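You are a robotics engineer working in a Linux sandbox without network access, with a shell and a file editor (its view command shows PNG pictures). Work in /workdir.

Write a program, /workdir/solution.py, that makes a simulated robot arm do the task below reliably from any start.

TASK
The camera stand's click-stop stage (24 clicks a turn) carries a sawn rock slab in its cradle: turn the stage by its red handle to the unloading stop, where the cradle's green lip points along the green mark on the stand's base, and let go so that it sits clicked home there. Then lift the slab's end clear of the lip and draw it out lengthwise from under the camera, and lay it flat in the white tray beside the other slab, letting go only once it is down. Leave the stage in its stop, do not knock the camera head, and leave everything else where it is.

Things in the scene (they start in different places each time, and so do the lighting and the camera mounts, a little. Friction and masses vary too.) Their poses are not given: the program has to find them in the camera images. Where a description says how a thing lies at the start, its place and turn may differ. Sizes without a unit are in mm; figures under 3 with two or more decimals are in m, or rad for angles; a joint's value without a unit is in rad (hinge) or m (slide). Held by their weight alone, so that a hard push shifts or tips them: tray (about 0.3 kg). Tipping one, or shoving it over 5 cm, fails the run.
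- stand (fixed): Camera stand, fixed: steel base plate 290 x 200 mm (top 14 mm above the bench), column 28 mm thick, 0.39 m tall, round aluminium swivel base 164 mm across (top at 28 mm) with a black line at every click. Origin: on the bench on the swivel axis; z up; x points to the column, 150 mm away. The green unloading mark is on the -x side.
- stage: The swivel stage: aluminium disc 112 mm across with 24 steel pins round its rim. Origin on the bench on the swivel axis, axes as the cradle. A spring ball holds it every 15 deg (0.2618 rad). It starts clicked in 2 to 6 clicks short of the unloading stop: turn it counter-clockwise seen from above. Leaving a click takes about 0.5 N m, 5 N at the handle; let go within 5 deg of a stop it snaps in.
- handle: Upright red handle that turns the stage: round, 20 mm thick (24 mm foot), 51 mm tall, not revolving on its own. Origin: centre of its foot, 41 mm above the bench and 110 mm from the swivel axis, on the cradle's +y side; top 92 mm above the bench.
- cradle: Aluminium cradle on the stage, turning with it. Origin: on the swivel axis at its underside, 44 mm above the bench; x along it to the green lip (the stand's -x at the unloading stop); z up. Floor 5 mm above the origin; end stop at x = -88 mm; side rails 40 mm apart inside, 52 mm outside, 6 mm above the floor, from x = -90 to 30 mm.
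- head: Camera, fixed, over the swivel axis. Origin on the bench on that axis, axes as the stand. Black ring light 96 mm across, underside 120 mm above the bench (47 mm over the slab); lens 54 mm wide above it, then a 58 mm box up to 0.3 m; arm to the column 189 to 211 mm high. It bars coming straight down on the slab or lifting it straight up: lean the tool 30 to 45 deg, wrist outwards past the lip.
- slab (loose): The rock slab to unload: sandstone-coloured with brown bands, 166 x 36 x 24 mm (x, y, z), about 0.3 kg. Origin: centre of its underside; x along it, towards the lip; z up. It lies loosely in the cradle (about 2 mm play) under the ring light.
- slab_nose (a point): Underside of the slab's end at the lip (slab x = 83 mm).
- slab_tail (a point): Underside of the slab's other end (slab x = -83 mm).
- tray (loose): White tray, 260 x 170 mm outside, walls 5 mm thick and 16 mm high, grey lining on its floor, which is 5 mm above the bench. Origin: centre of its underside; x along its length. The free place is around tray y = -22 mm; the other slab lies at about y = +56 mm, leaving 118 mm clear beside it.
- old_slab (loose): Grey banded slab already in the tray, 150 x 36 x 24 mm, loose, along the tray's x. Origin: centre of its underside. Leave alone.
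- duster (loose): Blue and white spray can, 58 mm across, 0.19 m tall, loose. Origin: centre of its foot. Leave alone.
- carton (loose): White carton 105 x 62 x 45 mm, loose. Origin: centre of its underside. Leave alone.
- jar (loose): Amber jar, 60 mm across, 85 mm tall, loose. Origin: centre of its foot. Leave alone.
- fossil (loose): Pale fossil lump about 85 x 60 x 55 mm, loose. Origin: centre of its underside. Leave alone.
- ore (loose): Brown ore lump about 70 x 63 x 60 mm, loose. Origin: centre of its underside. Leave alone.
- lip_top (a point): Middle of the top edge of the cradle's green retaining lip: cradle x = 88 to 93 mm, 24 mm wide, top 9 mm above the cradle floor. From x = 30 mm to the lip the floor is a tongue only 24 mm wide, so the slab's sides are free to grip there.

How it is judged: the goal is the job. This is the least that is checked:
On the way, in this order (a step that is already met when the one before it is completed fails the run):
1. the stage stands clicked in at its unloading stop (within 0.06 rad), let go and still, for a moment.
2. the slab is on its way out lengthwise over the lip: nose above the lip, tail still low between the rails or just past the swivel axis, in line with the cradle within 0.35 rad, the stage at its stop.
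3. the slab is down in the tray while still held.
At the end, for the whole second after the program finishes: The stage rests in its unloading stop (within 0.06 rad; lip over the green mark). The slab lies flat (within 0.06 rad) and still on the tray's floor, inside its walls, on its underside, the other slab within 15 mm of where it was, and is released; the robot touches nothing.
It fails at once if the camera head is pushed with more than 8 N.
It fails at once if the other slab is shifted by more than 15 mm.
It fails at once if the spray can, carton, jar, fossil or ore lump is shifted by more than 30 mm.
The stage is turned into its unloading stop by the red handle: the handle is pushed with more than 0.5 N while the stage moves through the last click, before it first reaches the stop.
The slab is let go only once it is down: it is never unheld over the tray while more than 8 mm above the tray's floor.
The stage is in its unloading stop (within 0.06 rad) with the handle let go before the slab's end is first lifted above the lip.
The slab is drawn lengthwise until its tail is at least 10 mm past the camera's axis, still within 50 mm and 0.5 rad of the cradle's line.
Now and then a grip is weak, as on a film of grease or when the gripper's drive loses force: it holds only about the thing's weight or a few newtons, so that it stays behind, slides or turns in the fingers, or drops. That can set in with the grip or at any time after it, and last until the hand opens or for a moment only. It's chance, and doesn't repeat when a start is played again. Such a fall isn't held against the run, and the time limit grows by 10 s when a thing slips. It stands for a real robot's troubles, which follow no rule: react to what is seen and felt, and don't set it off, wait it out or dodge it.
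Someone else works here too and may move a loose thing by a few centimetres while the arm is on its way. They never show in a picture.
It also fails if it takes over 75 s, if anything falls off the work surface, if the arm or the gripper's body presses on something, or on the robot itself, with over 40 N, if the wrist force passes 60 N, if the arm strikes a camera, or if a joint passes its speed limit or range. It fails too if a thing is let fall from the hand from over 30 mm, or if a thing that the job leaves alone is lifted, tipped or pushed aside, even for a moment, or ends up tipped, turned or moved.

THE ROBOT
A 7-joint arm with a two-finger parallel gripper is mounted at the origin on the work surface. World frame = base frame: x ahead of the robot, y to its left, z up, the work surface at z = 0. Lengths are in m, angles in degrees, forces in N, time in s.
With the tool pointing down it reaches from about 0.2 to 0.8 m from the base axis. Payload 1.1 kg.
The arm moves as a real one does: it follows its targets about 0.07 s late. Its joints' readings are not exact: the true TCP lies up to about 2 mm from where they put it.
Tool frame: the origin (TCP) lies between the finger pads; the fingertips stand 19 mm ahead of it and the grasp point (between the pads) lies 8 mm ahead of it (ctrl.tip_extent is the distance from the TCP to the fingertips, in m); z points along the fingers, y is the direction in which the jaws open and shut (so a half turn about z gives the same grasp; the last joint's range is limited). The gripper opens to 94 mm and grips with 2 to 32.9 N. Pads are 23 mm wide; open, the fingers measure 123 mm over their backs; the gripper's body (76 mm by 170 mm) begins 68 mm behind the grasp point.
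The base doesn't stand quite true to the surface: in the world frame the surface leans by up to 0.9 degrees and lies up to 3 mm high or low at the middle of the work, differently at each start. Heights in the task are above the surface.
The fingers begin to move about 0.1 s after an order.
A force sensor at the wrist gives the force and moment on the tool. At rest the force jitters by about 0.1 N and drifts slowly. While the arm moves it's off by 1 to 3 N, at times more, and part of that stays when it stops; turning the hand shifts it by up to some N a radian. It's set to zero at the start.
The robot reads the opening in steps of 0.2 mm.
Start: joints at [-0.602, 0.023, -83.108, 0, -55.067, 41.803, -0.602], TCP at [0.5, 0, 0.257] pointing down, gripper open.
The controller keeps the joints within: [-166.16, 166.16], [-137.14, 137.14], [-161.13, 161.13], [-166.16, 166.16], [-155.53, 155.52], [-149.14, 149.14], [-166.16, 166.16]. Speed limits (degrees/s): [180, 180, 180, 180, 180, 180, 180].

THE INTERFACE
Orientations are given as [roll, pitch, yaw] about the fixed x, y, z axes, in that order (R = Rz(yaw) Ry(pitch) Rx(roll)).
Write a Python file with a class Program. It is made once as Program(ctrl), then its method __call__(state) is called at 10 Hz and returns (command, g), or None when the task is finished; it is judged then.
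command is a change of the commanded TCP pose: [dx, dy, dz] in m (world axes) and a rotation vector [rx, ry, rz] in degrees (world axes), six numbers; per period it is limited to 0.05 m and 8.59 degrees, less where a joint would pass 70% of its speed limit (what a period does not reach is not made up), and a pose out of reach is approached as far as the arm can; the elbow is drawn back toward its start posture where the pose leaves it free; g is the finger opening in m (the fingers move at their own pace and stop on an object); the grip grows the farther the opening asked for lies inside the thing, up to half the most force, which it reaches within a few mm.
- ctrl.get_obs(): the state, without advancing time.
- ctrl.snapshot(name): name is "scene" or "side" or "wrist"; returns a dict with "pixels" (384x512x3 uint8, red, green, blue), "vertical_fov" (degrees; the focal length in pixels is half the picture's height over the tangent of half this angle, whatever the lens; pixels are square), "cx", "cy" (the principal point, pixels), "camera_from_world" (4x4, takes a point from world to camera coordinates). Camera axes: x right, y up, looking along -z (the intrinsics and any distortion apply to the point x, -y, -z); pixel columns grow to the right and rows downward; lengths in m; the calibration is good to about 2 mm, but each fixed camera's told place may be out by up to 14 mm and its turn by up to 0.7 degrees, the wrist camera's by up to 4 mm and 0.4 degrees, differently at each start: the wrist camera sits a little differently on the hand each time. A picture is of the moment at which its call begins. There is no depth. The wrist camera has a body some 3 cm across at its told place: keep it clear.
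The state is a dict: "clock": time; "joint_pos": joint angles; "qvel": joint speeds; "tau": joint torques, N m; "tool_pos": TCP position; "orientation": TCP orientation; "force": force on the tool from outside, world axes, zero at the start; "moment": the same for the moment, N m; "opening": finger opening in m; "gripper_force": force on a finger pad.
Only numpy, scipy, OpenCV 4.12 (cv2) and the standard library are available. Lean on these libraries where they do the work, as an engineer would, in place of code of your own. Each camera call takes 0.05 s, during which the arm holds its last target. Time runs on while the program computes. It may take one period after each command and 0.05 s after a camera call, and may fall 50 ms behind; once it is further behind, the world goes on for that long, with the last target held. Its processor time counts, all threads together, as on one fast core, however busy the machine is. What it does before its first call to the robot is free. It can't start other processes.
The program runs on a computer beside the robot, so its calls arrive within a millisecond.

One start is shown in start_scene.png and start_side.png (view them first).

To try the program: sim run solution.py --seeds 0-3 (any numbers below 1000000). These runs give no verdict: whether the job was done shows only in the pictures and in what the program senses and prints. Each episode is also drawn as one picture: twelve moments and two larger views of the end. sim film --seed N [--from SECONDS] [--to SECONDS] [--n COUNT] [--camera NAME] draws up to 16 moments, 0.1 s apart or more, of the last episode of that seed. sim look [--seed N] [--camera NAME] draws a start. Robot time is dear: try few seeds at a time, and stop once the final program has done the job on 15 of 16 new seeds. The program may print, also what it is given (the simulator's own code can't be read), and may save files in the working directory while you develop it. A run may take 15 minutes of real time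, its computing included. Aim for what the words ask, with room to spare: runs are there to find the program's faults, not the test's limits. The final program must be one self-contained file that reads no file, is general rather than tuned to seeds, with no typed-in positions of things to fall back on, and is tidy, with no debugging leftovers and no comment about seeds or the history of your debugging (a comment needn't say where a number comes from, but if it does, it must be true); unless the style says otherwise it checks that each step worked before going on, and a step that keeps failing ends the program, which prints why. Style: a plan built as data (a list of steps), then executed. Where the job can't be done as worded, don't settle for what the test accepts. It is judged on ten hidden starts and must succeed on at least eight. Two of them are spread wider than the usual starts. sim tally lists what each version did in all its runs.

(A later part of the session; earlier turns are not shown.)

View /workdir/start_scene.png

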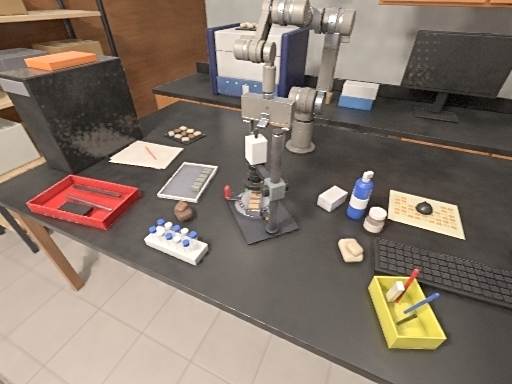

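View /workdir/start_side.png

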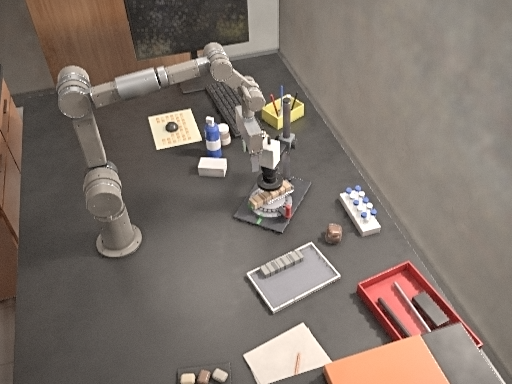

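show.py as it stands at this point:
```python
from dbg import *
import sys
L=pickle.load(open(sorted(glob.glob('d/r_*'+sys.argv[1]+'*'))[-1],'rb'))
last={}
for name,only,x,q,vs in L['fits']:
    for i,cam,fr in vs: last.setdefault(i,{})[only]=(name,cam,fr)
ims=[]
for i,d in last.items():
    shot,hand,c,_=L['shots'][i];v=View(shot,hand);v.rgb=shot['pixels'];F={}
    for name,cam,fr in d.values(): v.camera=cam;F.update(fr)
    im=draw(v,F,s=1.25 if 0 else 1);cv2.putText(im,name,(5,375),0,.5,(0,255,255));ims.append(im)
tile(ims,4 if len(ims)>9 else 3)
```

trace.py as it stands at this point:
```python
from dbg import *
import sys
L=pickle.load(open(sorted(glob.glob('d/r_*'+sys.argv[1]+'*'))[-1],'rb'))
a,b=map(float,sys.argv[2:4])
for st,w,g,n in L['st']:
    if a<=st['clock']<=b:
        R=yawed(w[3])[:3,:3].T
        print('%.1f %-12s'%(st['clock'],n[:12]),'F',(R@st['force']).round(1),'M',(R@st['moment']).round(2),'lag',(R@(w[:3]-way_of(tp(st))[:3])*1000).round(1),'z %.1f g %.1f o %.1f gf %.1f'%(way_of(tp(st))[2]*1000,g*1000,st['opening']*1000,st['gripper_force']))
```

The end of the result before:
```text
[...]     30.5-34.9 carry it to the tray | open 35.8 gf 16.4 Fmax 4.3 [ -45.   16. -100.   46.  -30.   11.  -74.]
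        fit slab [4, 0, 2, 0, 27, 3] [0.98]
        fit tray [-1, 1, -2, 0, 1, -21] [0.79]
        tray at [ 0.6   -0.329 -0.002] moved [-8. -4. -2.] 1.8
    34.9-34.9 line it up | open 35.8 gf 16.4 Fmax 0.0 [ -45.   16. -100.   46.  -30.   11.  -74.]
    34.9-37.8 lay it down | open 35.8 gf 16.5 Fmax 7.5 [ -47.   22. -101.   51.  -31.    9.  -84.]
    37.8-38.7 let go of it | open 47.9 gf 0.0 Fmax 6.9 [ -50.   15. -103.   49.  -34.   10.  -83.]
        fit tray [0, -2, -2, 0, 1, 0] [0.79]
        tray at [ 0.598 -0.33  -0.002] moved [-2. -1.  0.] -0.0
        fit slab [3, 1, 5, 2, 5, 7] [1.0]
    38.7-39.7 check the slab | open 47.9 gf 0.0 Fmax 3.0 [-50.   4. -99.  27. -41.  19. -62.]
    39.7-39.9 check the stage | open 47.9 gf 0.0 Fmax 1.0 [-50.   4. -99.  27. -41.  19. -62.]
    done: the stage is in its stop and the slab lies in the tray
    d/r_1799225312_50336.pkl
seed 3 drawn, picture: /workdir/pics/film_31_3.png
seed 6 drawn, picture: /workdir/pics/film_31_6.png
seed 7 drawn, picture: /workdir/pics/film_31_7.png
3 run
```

```bash
cd /workdir; python3 show.py 1799225312; python3 trace.py 1799225312 12.3 14.1; python3 trace.py 1799225312 22.5 24.5;python3 trace.py 1799225315 21.7 25.5; python3 trace.py 1799225312 37 38.7; sim film --seed 7 --from 19 --to 31 --n 12 --camera wrist
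```

View /workdir/m1.png

```text
12.3 turn the sta F [-11.6   0.5  11.5] M [0.18 2.18 0.05] lag [ 0.2  5.3 -0.5] z 78.7 g 15.0 o 18.8 gf 16.3
12.4 turn the sta F [-12.2   0.8  11.1] M [0.29 2.21 0.07] lag [ 0.1  4.4 -0.5] z 78.7 g 15.0 o 18.8 gf 16.3
12.5 turn the sta F [-12.1   1.5  10.1] M [0.44 2.18 0.1 ] lag [ 0.1  5.1 -0.5] z 78.7 g 15.0 o 18.8 gf 16.3
12.6 turn the sta F [-11.4   0.6  10.2] M [0.21 2.11 0.07] lag [ 0.2  5.8 -0.5] z 78.7 g 15.0 o 18.8 gf 16.3
12.7 turn the sta F [-11.9   1.   11.1] M [0.29 2.1  0.04] lag [ 0.2  5.9 -0.5] z 78.7 g 15.0 o 18.8 gf 16.3
12.8 turn the sta F [-11.4   1.1  11.1] M [0.26 2.1  0.04] lag [ 0.1  5.6 -0.5] z 78.7 g 15.0 o 18.8 gf 16.3
12.9 turn the sta F [-11.6   1.4  11.1] M [0.3  2.08 0.05] lag [ 0.1  5.1 -0.5] z 78.7 g 15.0 o 18.8 gf 16.3
13.0 turn the sta F [-11.8   1.8  10.7] M [0.38 2.15 0.06] lag [ 0.1  4.7 -0.5] z 78.7 g 15.0 o 18.8 gf 16.3
13.1 let go of th F [-11.7   1.3  11. ] M [0.31 2.11 0.08] lag [ 0.1  4.3 -0.5] z 78.7 g 75.0 o 18.8 gf 16.3
13.2 let go of th F [-11.4   1.7  10.7] M [0.38 2.09 0.07] lag [ 0.1  4.2 -0.5] z 78.7 g 75.0 o 18.8 gf 16.3
13.3 let go of th F [ 1.1 -0.3 -0.3] M [-0.02 -0.04  0.01] lag [-2.8  4.7  0.6] z 77.6 g 75.0 o 31.5 gf 0.0
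13.4 let go of th F [ 0.5 -0.8 -0. ] M [-0.01 -0.03  0.  ] lag [-3.2  4.2  4.7] z 76.9 g 75.0 o 50.9 gf 0.0
13.5 let go of th F [ 0.4 -0.5 -0.1] M [-0.02 -0.01  0.01] lag [-3.3  3.2 11.3] z 77.2 g 75.0 o 69.7 gf 0.0
13.6 let go of th F [ 0.6 -0.2 -0.7] M [ 0.01 -0.    0.01] lag [-2.6  1.3 19.1] z 79.6 g 75.0 o 74.4 gf 0.0
13.7 let go of th F [ 0.8 -0.9 -1.2] M [ 0.01  0.01 -0.  ] lag [-2.   0.  25.9] z 86.5 g 75.0 o 74.8 gf 0.0
13.8 let go of th F [1.1 0.1 0.2] M [ 0.01 -0.01  0.01] lag [-1.7 -0.3 22.6] z 100.1 g 75.0 o 75.0 gf 0.0
13.9 let go of th F [-0.2 -0.8 -0.8] M [ 0.01 -0.01  0.01] lag [-1.4 -1.5 13.5] z 116.1 g 75.0 o 75.0 gf 0.0
14.0 let go of th F [ 0.1 -0.4 -0.5] M [ 0.02  0.   -0.  ] lag [-0.4 -2.1  6. ] z 127.0 g 75.0 o 75.0 gf 0.0
14.1 look at the  F [ 0.3 -0.2  0.2] M [ 0.01 -0.01  0.01] lag [ 7.2 -2.   0.4] z 132.6 g 75.0 o 75.0 gf 0.0
22.5 pull it over F [-0.4  0.2 -2.3] M [-0.    0.82 -0.  ] lag [ 0.2 -1.2 -0.5] z 82.1 g 0.0 o 36.0 gf 16.4
22.6 pull it over F [-0.4  0.2 -2.3] M [0.   0.81 0.  ] lag [ 0.2 -0.7 -0.3] z 81.9 g 0.0 o 36.0 gf 16.4
22.7 pull it over F [ 0.2  0.4 -2.6] M [0.01 0.79 0.01] lag [ 0.1 -0.3 -0.7] z 82.0 g 0.0 o 36.0 gf 16.4
22.8 pull it over F [ 0.1  0.3 -2.6] M [ 0.01  0.81 -0.  ] lag [ 0.  -0.1 -1.3] z 82.0 g 0.0 o 36.0 gf 16.4
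22.9 pull it over F [-0.   0.6 -2.5] M [ 0.    0.83 -0.01] lag [-0.1  0.3 -2.3] z 82.2 g 0.0 o 36.0 gf 16.4
23.0 pull it over F [-0.4  0.3 -2.7] M [0.01 0.8  0.  ] lag [-0.7  0.7 -3.9] z 82.7 g 0.0 o 36.0 gf 16.4
23.1 pull it over F [-0.2  0.3 -2.6] M [-0.    0.81 -0.01] lag [-1.   1.2 -5.1] z 82.8 g 0.0 o 36.0 gf 16.4
23.2 pull it over F [ 0.2  0.5 -2.2] M [0.01 0.78 0.01] lag [-1.   1.  -5.6] z 82.1 g 0.0 o 36.0 gf 16.4
23.3 pull it over F [-0.7  0.3 -3. ] M [-0.    0.82  0.01] lag [-0.9  0.9 -5.1] z 80.5 g 0.0 o 36.0 gf 16.4
23.4 pull it over F [-0.6  0.4 -2.7] M [ 0.01  0.76 -0.01] lag [-0.7  0.5 -4. ] z 78.3 g 0.0 o 36.0 gf 16.4
23.5 pull it over F [-1.5  1.1  3.5] M [0.11 0.09 0.07] lag [-1.5  1.  -3.1] z 77.9 g 0.0 o 36.0 gf 16.4
23.6 let it rest  F [-1.6  1.1  6.2] M [ 0.13 -0.21  0.08] lag [-1.9  1.2 -3. ] z 77.9 g 48.0 o 36.0 gf 16.4
23.7 let it rest  F [-1.5  1.2  6.2] M [ 0.13 -0.21  0.08] lag [-1.9  1.2 -3. ] z 77.8 g 48.0 o 36.0 gf 16.4
23.8 let it rest  F [-0.2  0.3 -0.4] M [ 0.    0.4  -0.01] lag [-3.5  1.  -0.4] z 77.5 g 48.0 o 45.3 gf 0.0
23.9 let it rest  F [-0.4  0.7 -0.5] M [0.03 0.38 0.01] lag [-6.6  1.4  4.2] z 77.1 g 48.0 o 47.7 gf 0.0
24.0 let it rest  F [-0.5  0.6 -0.7] M [ 0.01  0.4  -0.  ] lag [-8.6  1.  11. ] z 76.7 g 48.0 o 47.9 gf 0.0
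24.1 let it rest  F [-0.1  0.  -0. ] M [0.01 0.39 0.01] lag [-11.    0.1  14.6] z 81.7 g 48.0 o 47.9 gf 0.0
24.2 let it rest  F [-0.3 -0.3  0.9] M [0.02 0.38 0.  ] lag [-10.5   0.3  12.4] z 90.3 g 48.0 o 47.9 gf 0.0
24.3 let it rest  F [ 0.2 -0.4  2. ] M [-0.02  0.37 -0.  ] lag [-7.8  0.9  7.8] z 99.2 g 48.0 o 47.9 gf 0.0
24.4 let it rest  F [-0.3  0.2 -0.3] M [0.   0.38 0.  ] lag [-4.7  1.1  3.6] z 105.5 g 48.0 o 47.9 gf 0.0
21.7 grip the sla F [-0.6  0.7  0.1] M [0.08 0.39 0.09] lag [-0.4  0.4 -0.8] z 65.0 g 0.0 o 36.6 gf 0.3
21.8 grip the sla F [-0.3  0.3  0. ] M [0.02 0.39 0.02] lag [-0.4  0.4 -0.8] z 65.0 g 0.0 o 35.8 gf 16.4
21.9 grip the sla F [-0.2  0.3 -0.2] M [0.01 0.39 0.03] lag [-0.4  0.4 -0.7] z 65.0 g 0.0 o 35.8 gf 16.4
22.0 grip the sla F [-0.6 -0.   1.3] M [-0.04  0.28 -0.01] lag [-0.4  0.4 -0.8] z 65.0 g 0.0 o 35.8 gf 16.4
22.1 pull it over F [-1.6  0.3  2.7] M [0.02 0.21 0.08] lag [-0.3  0.4 -0.1] z 65.0 g 0.0 o 36.0 gf 16.4
22.2 pull it over F [-1.1  0.6  2.3] M [0.01 0.17 0.11] lag [-0.1  0.2  1.3] z 65.0 g 0.0 o 36.0 gf 16.4
22.3 pull it over F [-2.5 -0.9  8.7] M [-0.38 -0.42 -0.24] lag [-0.5 -0.2  3.3] z 65.0 g 0.0 o 36.0 gf 16.4
22.4 pull it over F [-0.4 -0.9  4.5] M [-0.4  -0.3  -0.29] lag [-0.5 -2.2  6. ] z 65.1 g 0.0 o 35.8 gf 16.5
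22.5 pull it over F [ 0.4 -1.8 -0.9] M [-0.42  0.18 -0.35] lag [-0.1 -3.5  8.2] z 65.3 g 0.0 o 35.8 gf 16.4
22.6 pull it over F [ 0.1 -0.6 -1.4] M [-0.05  0.46 -0.04] lag [-1.  -3.5  7.2] z 68.2 g 0.0 o 35.8 gf 16.4
22.7 pull it over F [-0.1 -0.2 -3.2] M [-0.    0.93  0.  ] lag [-3.  -2.7  5.2] z 71.4 g 0.0 o 35.8 gf 16.4
22.8 pull it over F [-0.   0.3 -3.7] M [ 0.    0.89 -0.  ] lag [-5.2 -1.   3. ] z 74.3 g 0.0 o 35.8 gf 16.4
22.9 pull it over F [-0.1 -0.2 -3.4] M [-0.06  0.93 -0.06] lag [-7.5  0.6  1.3] z 76.2 g 0.0 o 35.8 gf 16.4
23.0 pull it over F [ 0.7 -0.4 -4. ] M [0.03 0.86 0.03] lag [-10.8  -1.2   0.5] z 77.5 g 0.0 o 35.8 gf 16.4
23.1 pull it over F [-0.2  0.7 -4. ] M [ 0.    0.89 -0.  ] lag [-10.8  -1.    0.1] z 78.4 g 0.0 o 35.8 gf 16.4
23.2 pull it over F [ 0.2 -0.1 -3.2] M [-0.01  0.9  -0.  ] lag [-9.5  0.  -0.2] z 79.2 g 0.0 o 35.8 gf 16.4
23.3 pull it over F [ 0.5 -0.9 -3.6] M [ 0.    0.9  -0.01] lag [-8.5  0.8 -0.7] z 80.1 g 0.0 o 35.8 gf 16.4
23.4 pull it over F [-0.3 -0.5 -4.1] M [ 0.01  0.91 -0.01] lag [-7.8  1.3 -1.1] z 80.9 g 0.0 o 35.8 gf 16.4
23.5 pull it over F [-0.4  0.2 -4. ] M [ 0.01  0.91 -0.03] lag [-7.5  1.7 -1.5] z 81.6 g 0.0 o 35.8 gf 16.4
23.6 pull it over F [ 0.  -0.2 -3.8] M [ 0.   0.9 -0. ] lag [-7.3  2.  -1.8] z 82.2 g 0.0 o 35.8 gf 16.4
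23.7 pull it over F [-0.3  0.1 -3.6] M [ 0.01  0.9  -0.01] lag [-7.2  2.3 -2.1] z 82.7 g 0.0 o 35.8 gf 16.4
23.8 pull it over F [ 0.2  0.2 -3.7] M [-0.03  0.89 -0.03] lag [-7.2  2.4 -2.2] z 83.1 g 0.0 o 35.8 gf 16.4
23.9 pull it over F [ 0.5  0.4 -3.4] M [0.01 0.91 0.  ] lag [-6.1  1.5 -1.5] z 82.5 g 0.0 o 35.8 gf 16.4
24.0 pull it over F [ 0.1  0.  -3.7] M [ 0.    0.91 -0.01] lag [-4.2  0.9 -1. ] z 82.2 g 0.0 o 35.8 gf 16.4
24.1 pull it over F [ 0.1  0.1 -3.7] M [ 0.01  0.92 -0.01] lag [-2.4  0.8 -0.9] z 82.2 g 0.0 o 35.8 gf 16.4
24.2 pull it over F [-0.1  0.  -3.8] M [ 0.01  0.91 -0.  ] lag [-0.6  0.6 -0.9] z 82.2 g 0.0 o 35.8 gf 16.4
24.3 pull it over F [-0.3  0.3 -3.9] M [-0.    0.92 -0.02] lag [ 0.   0.6 -0.9] z 82.2 g 0.0 o 35.8 gf 16.4
24.4 pull it over F [-0.   0.5 -3.7] M [ 0.01  0.91 -0.01] lag [-0.1  0.5 -1.3] z 82.2 g 0.0 o 35.8 gf 16.4
24.5 pull it over F [-0.1  0.3 -3.4] M [-0.01  0.9  -0.01] lag [-0.3  0.3 -2.1] z 82.0 g 0.0 o 35.8 gf 16.4
24.6 pull it over F [ 0.2  0.3 -3.2] M [ 0.01  0.88 -0.01] lag [ 0.7  0.1 -2.5] z 81.5 g 0.0 o 35.8 gf 16.4
24.7 pull it over F [-0.5 -0.6 -3.5] M [ 0.02  0.93 -0.  ] lag [ 1.   0.5 -3.7] z 81.9 g 0.0 o 35.8 gf 16.4
24.8 pull it over F [-0.2 -0.  -3.7] M [-0.01  0.89 -0.02] lag [ 0.4  1.2 -4.3] z 82.1 g 0.0 o 35.8 gf 16.4
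24.9 pull it over F [-0.2  0.1 -3.9] M [ 0.    0.92 -0.  ] lag [ 0.4  0.8 -2.6] z 80.3 g 0.0 o 35.8 gf 16.4
25.0 pull it over F [ 0.1  0.4 -3.6] M [-0.    0.94 -0.  ] lag [ 0.3  0.5 -1.3] z 79.1 g 0.0 o 35.8 gf 16.4
25.1 pull it over F [ 0.3  0.3 -3.7] M [ 0.01  0.93 -0.01] lag [ 0.2  0.3 -1.3] z 78.7 g 0.0 o 35.8 gf 16.4
25.2 pull it over F [-0.1  0.1 -0.8] M [-0.03  0.51 -0.02] lag [-0.4  0.4 -1.1] z 79.1 g 0.0 o 35.8 gf 16.4
25.3 let it rest  F [-0.4  0.2 -0.4] M [-0.05  0.45 -0.02] lag [-0.5  0.4 -1.1] z 79.1 g 48.0 o 35.8 gf 16.4
25.4 let it rest  F [-0.3  0.2 -0.4] M [-0.03  0.45 -0.03] lag [-0.5  0.4 -1.1] z 79.1 g 48.0 o 35.8 gf 16.4
37.1 lay it down  F [-0.3 -0.6 -2.6] M [-0.01  0.71  0.  ] lag [-0.2 -0.1 -2.8] z 26.9 g 0.0 o 35.8 gf 16.4
37.2 lay it down  F [ 0.2 -0.3 -2.5] M [0.01 0.7  0.  ] lag [-0.2 -0.1 -2.9] z 25.6 g 0.0 o 35.8 gf 16.4
37.3 lay it down  F [-0.1 -0.1 -2.4] M [0.   0.7  0.01] lag [-0.3 -0.1 -2.9] z 24.2 g 0.0 o 35.8 gf 16.4
37.4 lay it down  F [ 0.2  0.1 -0.9] M [ 0.03  0.64 -0.  ] lag [-0.4 -0.  -3. ] z 22.9 g 0.0 o 35.8 gf 16.4
37.5 lay it down  F [-2.8  0.9  6. ] M [0.25 0.22 0.13] lag [-0.9  0.2 -2.1] z 22.8 g 0.0 o 35.8 gf 16.5
37.6 lay it down  F [-2.4  0.6  7.1] M [0.22 0.05 0.12] lag [-1.2  0.3 -2.1] z 22.7 g 0.0 o 35.8 gf 16.5
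37.7 lay it down  F [-1.7  0.3  6.8] M [ 0.16 -0.03  0.1 ] lag [-1.2  0.3 -2.1] z 22.7 g 0.0 o 35.8 gf 16.5
37.8 let go of it F [-0.9  0.1  6.8] M [ 0.14 -0.08  0.11] lag [-1.1  0.3 -2.1] z 22.7 g 48.0 o 35.8 gf 16.5
37.9 let go of it F [-0.8  0.   6.9] M [ 0.12 -0.15  0.09] lag [-1.1  0.3 -2.1] z 22.8 g 48.0 o 35.8 gf 16.5
38.0 let go of it F [-0.4  0.2 -0.2] M [0.01 0.41 0.01] lag [-2.7 -0.3  0.8] z 22.0 g 48.0 o 45.3 gf 0.0
38.1 let go of it F [-0.4  0.2  0.1] M [0.01 0.4  0.  ] lag [-6.1 -0.6  5.2] z 21.7 g 48.0 o 47.7 gf 0.0
38.2 let go of it F [-0.2  0.1  0.2] M [-0.   0.4 -0. ] lag [-9.5  0.2 10.8] z 22.5 g 48.0 o 47.9 gf 0.0
38.3 let go of it F [ 0.   0.5 -0.2] M [-0.    0.39 -0.01] lag [-12.2   1.1  14.2] z 27.6 g 48.0 o 47.9 gf 0.0
38.4 let go of it F [0.1 0.3 0.7] M [-0.01  0.39  0.  ] lag [-11.3   0.6  12.2] z 35.9 g 48.0 o 47.9 gf 0.0
38.5 let go of it F [-0.7 -0.4  0.3] M [-0.01  0.37 -0.  ] lag [-8.   0.8  7.1] z 45.2 g 48.0 o 47.9 gf 0.0
38.6 let go of it F [0.3 0.1 0. ] M [0.   0.38 0.  ] lag [-4.8  1.1  2.6] z 51.8 g 48.0 o 47.9 gf 0.0
38.7 check the sl F [0.6 0.2 0.7] M [0.01 0.38 0.01] lag [-5.1  0.9  3.7] z 55.1 g 48.0 o 47.9 gf 0.0
picture: /workdir/pics/part_0_7.png
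```

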